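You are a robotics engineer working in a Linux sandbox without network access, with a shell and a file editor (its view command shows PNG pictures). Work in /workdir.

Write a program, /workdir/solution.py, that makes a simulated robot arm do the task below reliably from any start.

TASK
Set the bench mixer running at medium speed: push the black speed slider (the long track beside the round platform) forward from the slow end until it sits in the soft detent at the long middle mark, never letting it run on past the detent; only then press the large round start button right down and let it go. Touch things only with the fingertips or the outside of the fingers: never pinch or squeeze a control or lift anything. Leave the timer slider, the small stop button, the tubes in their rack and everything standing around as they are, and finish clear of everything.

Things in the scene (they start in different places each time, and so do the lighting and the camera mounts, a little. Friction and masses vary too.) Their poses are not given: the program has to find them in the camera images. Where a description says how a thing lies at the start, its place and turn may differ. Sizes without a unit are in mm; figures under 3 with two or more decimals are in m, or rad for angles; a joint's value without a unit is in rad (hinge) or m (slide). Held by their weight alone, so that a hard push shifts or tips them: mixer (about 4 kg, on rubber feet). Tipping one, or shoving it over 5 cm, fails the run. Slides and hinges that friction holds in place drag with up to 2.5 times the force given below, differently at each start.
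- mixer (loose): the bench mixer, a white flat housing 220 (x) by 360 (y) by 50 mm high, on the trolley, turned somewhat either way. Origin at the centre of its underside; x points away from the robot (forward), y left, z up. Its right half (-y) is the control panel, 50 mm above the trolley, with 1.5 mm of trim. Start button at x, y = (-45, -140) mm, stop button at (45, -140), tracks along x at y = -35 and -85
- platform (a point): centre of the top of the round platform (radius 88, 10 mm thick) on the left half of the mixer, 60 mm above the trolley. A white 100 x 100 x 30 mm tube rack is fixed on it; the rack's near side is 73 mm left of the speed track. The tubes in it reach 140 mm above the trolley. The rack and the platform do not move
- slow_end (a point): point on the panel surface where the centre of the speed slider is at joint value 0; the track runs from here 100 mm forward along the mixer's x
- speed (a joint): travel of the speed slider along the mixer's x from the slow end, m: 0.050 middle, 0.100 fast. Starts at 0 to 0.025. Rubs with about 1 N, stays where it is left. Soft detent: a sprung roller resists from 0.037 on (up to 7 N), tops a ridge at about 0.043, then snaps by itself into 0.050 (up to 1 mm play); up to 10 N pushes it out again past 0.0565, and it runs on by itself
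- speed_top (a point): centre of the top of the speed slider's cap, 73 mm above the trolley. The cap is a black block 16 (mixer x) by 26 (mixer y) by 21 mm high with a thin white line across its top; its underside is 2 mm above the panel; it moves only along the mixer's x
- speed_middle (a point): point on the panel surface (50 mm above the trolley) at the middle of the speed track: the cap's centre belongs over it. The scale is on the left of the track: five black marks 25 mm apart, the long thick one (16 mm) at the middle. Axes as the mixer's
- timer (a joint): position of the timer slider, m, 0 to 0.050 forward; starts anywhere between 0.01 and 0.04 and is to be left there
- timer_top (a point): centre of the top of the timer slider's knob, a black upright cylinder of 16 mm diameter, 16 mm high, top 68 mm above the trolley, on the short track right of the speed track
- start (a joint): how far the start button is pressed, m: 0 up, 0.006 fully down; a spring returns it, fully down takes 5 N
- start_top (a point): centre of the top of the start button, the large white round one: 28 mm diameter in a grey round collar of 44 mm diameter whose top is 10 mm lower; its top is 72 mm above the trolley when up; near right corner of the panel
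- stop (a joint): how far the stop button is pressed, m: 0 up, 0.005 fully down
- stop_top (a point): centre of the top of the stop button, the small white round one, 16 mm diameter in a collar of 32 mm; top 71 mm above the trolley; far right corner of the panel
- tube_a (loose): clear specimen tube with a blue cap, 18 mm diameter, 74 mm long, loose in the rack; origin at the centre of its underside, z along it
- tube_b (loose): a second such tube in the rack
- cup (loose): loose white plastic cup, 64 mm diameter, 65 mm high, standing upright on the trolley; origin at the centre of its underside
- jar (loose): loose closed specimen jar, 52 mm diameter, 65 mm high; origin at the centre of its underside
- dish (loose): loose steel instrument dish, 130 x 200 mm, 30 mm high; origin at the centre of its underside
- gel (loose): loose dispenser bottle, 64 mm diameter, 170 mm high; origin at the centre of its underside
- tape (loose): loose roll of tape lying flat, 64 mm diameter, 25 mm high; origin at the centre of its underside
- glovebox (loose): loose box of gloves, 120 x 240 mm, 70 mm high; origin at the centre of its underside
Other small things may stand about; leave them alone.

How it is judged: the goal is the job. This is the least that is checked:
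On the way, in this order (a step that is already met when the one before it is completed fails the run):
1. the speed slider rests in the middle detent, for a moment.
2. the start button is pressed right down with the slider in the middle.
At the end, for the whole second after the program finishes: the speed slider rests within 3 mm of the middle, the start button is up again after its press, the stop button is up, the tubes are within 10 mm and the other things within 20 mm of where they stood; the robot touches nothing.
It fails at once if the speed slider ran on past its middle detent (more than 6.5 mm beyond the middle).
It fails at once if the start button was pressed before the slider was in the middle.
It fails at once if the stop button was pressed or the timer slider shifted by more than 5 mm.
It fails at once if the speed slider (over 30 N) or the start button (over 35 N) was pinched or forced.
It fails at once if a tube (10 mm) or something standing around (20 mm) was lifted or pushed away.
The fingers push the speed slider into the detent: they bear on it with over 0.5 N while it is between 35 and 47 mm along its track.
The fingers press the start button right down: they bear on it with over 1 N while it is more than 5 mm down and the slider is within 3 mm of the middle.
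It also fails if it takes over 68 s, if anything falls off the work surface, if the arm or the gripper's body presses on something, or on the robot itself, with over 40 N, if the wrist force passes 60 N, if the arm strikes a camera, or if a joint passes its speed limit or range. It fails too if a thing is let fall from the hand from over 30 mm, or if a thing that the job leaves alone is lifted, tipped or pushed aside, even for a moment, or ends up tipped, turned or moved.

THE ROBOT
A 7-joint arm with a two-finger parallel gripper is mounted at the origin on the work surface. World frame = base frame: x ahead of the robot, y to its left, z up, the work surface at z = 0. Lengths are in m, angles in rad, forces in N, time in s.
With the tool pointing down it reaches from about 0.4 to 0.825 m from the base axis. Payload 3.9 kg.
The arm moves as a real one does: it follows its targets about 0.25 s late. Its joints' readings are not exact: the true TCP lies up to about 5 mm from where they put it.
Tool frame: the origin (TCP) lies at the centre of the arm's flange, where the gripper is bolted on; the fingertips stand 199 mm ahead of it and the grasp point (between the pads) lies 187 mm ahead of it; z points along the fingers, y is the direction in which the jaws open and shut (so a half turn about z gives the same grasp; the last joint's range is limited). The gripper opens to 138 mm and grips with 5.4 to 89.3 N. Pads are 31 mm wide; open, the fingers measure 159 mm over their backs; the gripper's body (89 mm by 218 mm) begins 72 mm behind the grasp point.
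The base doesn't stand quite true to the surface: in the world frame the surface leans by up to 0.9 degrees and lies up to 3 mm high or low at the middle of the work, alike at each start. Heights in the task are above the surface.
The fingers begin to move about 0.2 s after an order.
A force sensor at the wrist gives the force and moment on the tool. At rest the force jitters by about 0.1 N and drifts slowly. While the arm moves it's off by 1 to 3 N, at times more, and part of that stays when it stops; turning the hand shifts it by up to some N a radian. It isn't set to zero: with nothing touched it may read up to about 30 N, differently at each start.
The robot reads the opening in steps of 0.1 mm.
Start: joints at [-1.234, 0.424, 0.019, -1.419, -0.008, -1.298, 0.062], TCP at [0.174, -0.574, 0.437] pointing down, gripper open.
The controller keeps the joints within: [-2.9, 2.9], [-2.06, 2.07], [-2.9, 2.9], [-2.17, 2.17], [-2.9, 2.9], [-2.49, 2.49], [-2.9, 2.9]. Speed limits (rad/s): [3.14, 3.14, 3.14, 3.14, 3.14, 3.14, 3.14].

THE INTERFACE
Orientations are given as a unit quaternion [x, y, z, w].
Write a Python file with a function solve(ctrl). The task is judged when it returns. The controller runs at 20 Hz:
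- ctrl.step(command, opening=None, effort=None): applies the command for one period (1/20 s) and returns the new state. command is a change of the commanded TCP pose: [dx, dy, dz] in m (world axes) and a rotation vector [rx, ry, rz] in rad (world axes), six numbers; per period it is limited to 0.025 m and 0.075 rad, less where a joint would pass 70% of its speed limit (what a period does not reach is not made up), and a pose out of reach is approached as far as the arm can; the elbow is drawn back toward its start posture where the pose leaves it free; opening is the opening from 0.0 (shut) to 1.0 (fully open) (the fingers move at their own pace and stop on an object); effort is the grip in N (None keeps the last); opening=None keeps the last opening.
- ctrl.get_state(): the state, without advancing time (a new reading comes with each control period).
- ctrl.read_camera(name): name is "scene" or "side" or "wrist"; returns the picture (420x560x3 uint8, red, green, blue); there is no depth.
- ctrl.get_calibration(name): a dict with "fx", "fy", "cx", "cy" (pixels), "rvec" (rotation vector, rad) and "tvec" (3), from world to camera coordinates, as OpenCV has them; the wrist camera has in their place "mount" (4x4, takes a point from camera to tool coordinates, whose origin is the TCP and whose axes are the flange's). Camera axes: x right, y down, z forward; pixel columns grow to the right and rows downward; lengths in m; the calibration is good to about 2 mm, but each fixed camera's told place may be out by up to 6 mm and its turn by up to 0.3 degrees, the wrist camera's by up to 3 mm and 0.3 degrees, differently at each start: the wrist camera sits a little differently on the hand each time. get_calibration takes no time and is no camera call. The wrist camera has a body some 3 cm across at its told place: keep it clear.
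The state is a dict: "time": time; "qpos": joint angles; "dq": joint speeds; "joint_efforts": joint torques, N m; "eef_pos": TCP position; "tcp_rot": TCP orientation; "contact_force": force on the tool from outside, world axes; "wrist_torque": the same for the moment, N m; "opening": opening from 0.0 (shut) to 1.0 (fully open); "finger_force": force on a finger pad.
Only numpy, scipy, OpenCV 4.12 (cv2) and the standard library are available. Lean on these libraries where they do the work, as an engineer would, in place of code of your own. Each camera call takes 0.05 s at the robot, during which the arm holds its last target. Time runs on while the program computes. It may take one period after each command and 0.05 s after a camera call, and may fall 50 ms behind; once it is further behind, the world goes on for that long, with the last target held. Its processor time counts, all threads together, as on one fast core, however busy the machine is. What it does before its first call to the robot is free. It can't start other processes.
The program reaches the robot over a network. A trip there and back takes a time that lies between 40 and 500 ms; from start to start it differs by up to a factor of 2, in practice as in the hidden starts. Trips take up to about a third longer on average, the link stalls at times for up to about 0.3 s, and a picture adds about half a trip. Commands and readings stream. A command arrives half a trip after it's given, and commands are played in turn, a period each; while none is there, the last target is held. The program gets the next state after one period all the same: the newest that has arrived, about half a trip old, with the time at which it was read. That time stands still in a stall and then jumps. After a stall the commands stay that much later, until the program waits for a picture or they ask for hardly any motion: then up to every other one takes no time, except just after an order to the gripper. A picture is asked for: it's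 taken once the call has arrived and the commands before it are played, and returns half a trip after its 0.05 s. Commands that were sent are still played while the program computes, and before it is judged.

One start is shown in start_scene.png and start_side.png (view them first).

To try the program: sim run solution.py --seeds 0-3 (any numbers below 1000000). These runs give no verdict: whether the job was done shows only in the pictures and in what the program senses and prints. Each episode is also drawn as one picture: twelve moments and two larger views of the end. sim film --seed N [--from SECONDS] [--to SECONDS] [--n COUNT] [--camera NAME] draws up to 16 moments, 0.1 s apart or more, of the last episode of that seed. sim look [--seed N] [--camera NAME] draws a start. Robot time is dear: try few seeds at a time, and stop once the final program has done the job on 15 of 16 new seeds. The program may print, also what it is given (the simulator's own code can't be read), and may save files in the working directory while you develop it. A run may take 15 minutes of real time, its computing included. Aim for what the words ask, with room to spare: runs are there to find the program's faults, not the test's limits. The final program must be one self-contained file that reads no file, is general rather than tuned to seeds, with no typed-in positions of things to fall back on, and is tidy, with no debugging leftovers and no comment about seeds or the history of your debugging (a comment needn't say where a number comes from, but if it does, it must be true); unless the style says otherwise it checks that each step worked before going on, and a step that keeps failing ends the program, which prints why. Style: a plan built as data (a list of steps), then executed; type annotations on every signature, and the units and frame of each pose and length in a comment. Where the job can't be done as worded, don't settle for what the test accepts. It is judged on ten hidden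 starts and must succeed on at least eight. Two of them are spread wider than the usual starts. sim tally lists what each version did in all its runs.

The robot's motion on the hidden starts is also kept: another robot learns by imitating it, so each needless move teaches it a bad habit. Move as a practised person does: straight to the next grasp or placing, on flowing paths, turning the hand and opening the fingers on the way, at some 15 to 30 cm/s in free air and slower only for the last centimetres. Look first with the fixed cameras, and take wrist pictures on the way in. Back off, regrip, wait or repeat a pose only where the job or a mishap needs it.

View /workdir/start_scene.png

View /workdir/start_side.png

```bash
cd /workdir; ls -la; sim --help; sim run --help; sim look --help; sim film --help; python3 -V; nproc
```

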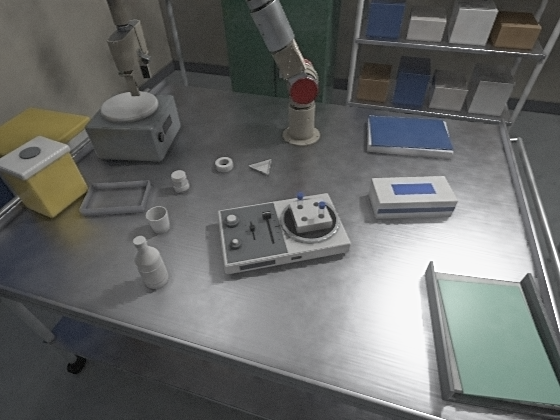

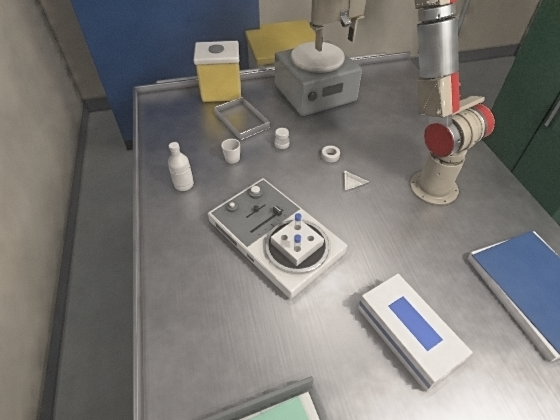

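```text
total 636
drwxr-xr-x  3 agent agent   4096 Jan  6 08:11 .
drwxr-xr-x 23 root  root    4096 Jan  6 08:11 ..
drwxr-xr-x  2 agent agent   4096 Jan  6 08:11 pics
-rw-r--r--  1 agent agent 326493 Jan  1  1970 start_scene.png
-rw-r--r--  1 agent agent 309374 Jan  1  1970 start_side.png
usage: sim [-h] {run,look,film,tally} ...

positional arguments:
  {run,look,film,tally}

options:
  -h, --help            show this help message and exit
usage: sim run [-h] [--seeds SEEDS] [--film] program

positional arguments:
  program

options:
  -h, --help     show this help message and exit
  --seeds SEEDS
  --film
usage: sim look [-h] [--seed SEED] [--camera CAMERA]

options:
  -h, --help       show this help message and exit
  --seed SEED
  --camera CAMERA
usage: sim film [-h] [--seed SEED] [--from START] [--to STOP] [--n N]
                [--camera CAMERA]

options:
  -h, --help       show this help message and exit
  --seed SEED
  --from START
  --to STOP
  --n N
  --camera CAMERA
Python 3.13.15
4
```

```bash
cd /workdir; mkdir -p d; cat > probe.py <<'E'
import numpy as np, cv2, pickle, time, os
def solve(ctrl):
    out={'s':ctrl.get_state()}
    for n in ('scene','side','wrist'):
        out[n]=ctrl.read_camera(n); out[n+'_c']=ctrl.get_calibration(n)
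        print(n,out[n+'_c'], ctrl.get_state()['time'])
    print(out['s'])
    k=len([f for f in os.listdir('/workdir/d') if f.startswith('p')])
    pickle.dump(out,open(f'/workdir/d/p{k}_{os.getpid()}.pkl','wb'))
E
time sim run probe.py --seeds 0-1; ls d pics; time sim look --seed 2; sim tally
```

```text
seed 0: ran (2.68 s)
  peaks (forces smoothed over 0.04 s; joint_speed as a share of its limit): {'wrist_N': 0.79, 'joint_speed': 0.01}
  printed:
    scene {'fx': 352.8283346217367, 'fy': 352.8283346217367, 'cx': 278.8287306508587, 'cy': 208.5864217673703, 'rvec': array([ 1.50475967,  2.06480388, -0.84546039]), 'tvec': array([ 0.104586  , -0.30787534,  1.48980659])} 0.3333
    side {'fx': 396.77675613788955, 'fy': 396.77675613788955, 'cx': 281.32932492133784, 'cy': 206.3851480332824, 'rvec': array([ 0.33590327,  2.81773245, -1.07425044]), 'tvec': array([ 0.4921636 , -0.06736344,  1.3069746 ])} 0.775
    wrist {'fx': 398.24837268269295, 'fy': 398.24837268269295, 'cx': 279.49639883252746, 'cy': 217.65898894442316, 'mount': array([[ 1.63938093e-04, -9.74135892e-01, -2.25962911e-01,
             6.65368339e-02],
           [ 9.99999796e-01,  2.01064445e-05,  6.38828956e-04,
            -9.20089997e-04],
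           [-6.17762904e-04, -2.25962970e-01,  9.74135696e-01,
             2.12417382e-02],
           [ 0.00000000e+00,  0.00000000e+00,  0.00000000e+00,
             1.00000000e+00]])} 1.25
    {'time': 0.0, 'qpos': array([-1.23913735,  0.43380392,  0.02602049, -1.42042352, -0.00536012,
           -1.29405928,  0.065825  ]), 'dq': array([-0.00658826, -0.01260802, -0.0045533 ,  0.01199218, -0.00452055,
            0.01886126, -0.00176459]), 'joint_efforts': array([ -0.08561678, -28.5498474 ,  -0.78290133,  20.0604299 ,
            -0.79617778,  -0.06252216,   0.06153472]), 'eef_pos': array([ 0.1757286 , -0.57636512,  0.430798  ]), 'tcp_rot': array([ 0.80213771, -0.59712309, -0.00117886, -0.00420993]), 'contact_force': array([  7.15203386,  13.69398292, -22.93408908]), 'wrist_torque': array([ 0.45667686, -0.02416701,  0.12558373]), 'finger_force': 0.0, 'opening': 1.0000436109899693}
seed 1: ran (2.52 s)
  peaks (forces smoothed over 0.04 s; joint_speed as a share of its limit): {'wrist_N': 0.79, 'joint_speed': 0.01}
  printed:
    scene {'fx': 352.8283346217367, 'fy': 352.8283346217367, 'cx': 278.8287306508587, 'cy': 208.5864217673703, 'rvec': array([ 1.53227563,  2.01846902, -0.8442085 ]), 'tvec': array([ 0.077487  , -0.31304595,  1.4670091 ])} 0.2917
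    side {'fx': 396.77675613788955, 'fy': 396.77675613788955, 'cx': 281.32932492133784, 'cy': 206.3851480332824, 'rvec': array([ 0.40621647,  2.82520181, -1.07386289]), 'tvec': array([ 0.48104428, -0.09933805,  1.32746009])} 0.6917
    wrist {'fx': 398.24837268269295, 'fy': 398.24837268269295, 'cx': 279.49639883252746, 'cy': 217.65898894442316, 'mount': array([[ 1.63938093e-04, -9.74135892e-01, -2.25962911e-01,
             6.65372658e-02],
           [ 9.99999796e-01,  2.01064445e-05,  6.38828956e-04,
            -9.23864346e-04],
           [-6.17762904e-04, -2.25962970e-01,  9.74135696e-01,
             2.12437422e-02],
           [ 0.00000000e+00,  0.00000000e+00,  0.00000000e+00,
             1.00000000e+00]])} 1.1
    {'time': 0.0, 'qpos': array([-1.23913   ,  0.43381065,  0.02601025, -1.42043082, -0.00535804,
           -1.29403986,  0.06581049]), 'dq': array([-0.0062022 , -0.01162757,  0.00048356,  0.01427607, -0.00418916,
            0.01685733, -0.00100823]), 'joint_efforts': array([ -0.07814782, -28.49427127,  -0.75618385,  20.12658708,
            -0.74667126,  -0.04117703,   0.06066455]), 'eef_pos': array([ 0.17572912, -0.57636659,  0.43079139]), 'tcp_rot': array([ 0.80214129, -0.5971183 , -0.00117719, -0.00420761]), 'contact_force': array([  2.02483202, -13.09211007,  -5.9148697 ]), 'wrist_torque': array([ 0.03402865, -0.02128827,  0.03785353]), 'finger_force': 0.0, 'opening': 1.0000436109899693}
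2 run
d:
p0_878.pkl
p1_876.pkl

pics:
picture: /workdir/pics/look_1.png
version 1, probe.py: 2 runs, on seeds 0-1; peak wrist force 1 N, highest fall 0 mm, largest shift of a thing to be left alone 1 mm
The program as it stands hasn't run.

real	0m4.110s
user	0m0.019s
sys	0m0.010s

real	0m1.589s
user	0m0.024s
sys	0m0.004s
```

```bash
cd /workdir; for s in 3 4 5 6 7 8 9 10; do sim look --seed $s --camera side; done; ls -la pics; python3 -c "
import pickle,cv2,glob,numpy as np
for f in sorted(glob.glob('d/p*')):
    o=pickle.load(open(f,'rb'))
    cv2.imwrite('w.png',o['wrist'][...,::-1])
print(cv2.imread('pics/look_1.png').shape,cv2.imread('pics/look_2.png').shape)
"
```

View /workdir/pics/look_1.png

View /workdir/w.png

```text
picture: /workdir/pics/look_2.png
picture: /workdir/pics/look_3.png
picture: /workdir/pics/look_4.png
picture: /workdir/pics/look_5.png
picture: /workdir/pics/look_6.png
picture: /workdir/pics/look_7.png
picture: /workdir/pics/look_8.png
picture: /workdir/pics/look_9.png
total 2740
drwxr-xr-x 2 agent agent   4096 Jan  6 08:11 .
drwxr-xr-x 4 agent agent   4096 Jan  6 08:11 ..
-rw-r--r-- 1 agent agent 335603 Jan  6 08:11 look_1.png
-rw-r--r-- 1 agent agent 303056 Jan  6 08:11 look_2.png
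-rw-r--r-- 1 agent agent 304208 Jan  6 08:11 look_3.png
-rw-r--r-- 1 agent agent 312503 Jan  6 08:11 look_4.png
-rw-r--r-- 1 agent agent 314434 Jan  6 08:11 look_5.png
-rw-r--r-- 1 agent agent 302720 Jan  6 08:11 look_6.png
-rw-r--r-- 1 agent agent 309181 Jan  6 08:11 look_7.png
-rw-r--r-- 1 agent agent 303928 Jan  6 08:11 look_8.png
-rw-r--r-- 1 agent agent 296079 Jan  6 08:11 look_9.png
(420, 560, 3) (420, 560, 3)
```

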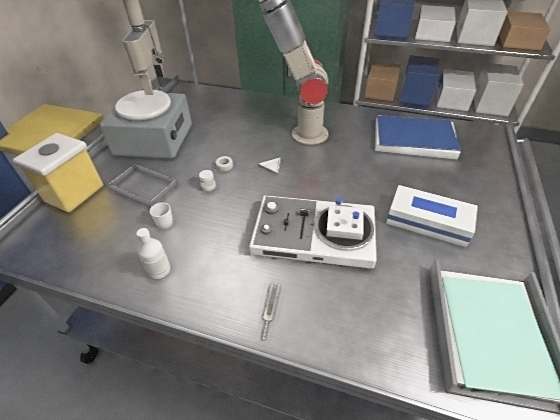

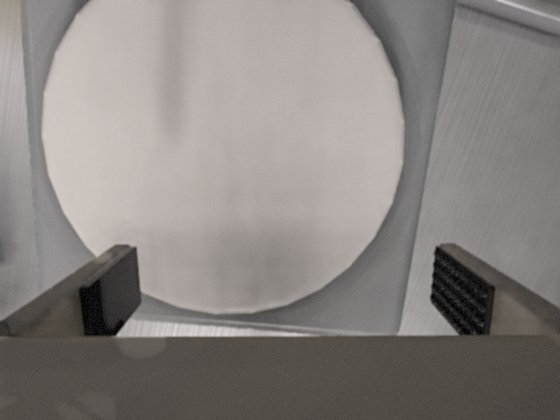

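```bash
cd /workdir; python3 -c "
import pickle,cv2,glob,numpy as np
im=[cv2.imread(f'pics/look_{i}.png') for i in range(2,10)]
cv2.imwrite('m.png',np.vstack([np.hstack(im[:3]),np.hstack(im[3:6]),np.hstack(im[6:]+[im[0]*0])]))
r=[]
for f in sorted(glob.glob('d/p*')):
    o=pickle.load(open(f,'rb'))
    r.append(np.hstack([cv2.resize(o['scene'][160:300,200:400,::-1],None,fx=4,fy=4,interpolation=cv2.INTER_CUBIC),cv2.resize(o['side'][170:310,180:380,::-1],None,fx=4,fy=4,interpolation=cv2.INTER_CUBIC)]))
    for n in ('scene','side'):
        c=o[n+'_c'];R=cv2.Rodrigues(c['rvec'])[0];print(-R.T@c['tvec'])
cv2.imwrite('z.png',np.vstack(r))
"
```

View /workdir/m.png

View /workdir/z.png

```text
[1.23824219 0.26560512 0.80766819]
[0.72048627 0.78522291 0.93152909]
[1.23579556 0.28741247 0.84584427]
[0.72078959 0.77074648 0.91725551]
```

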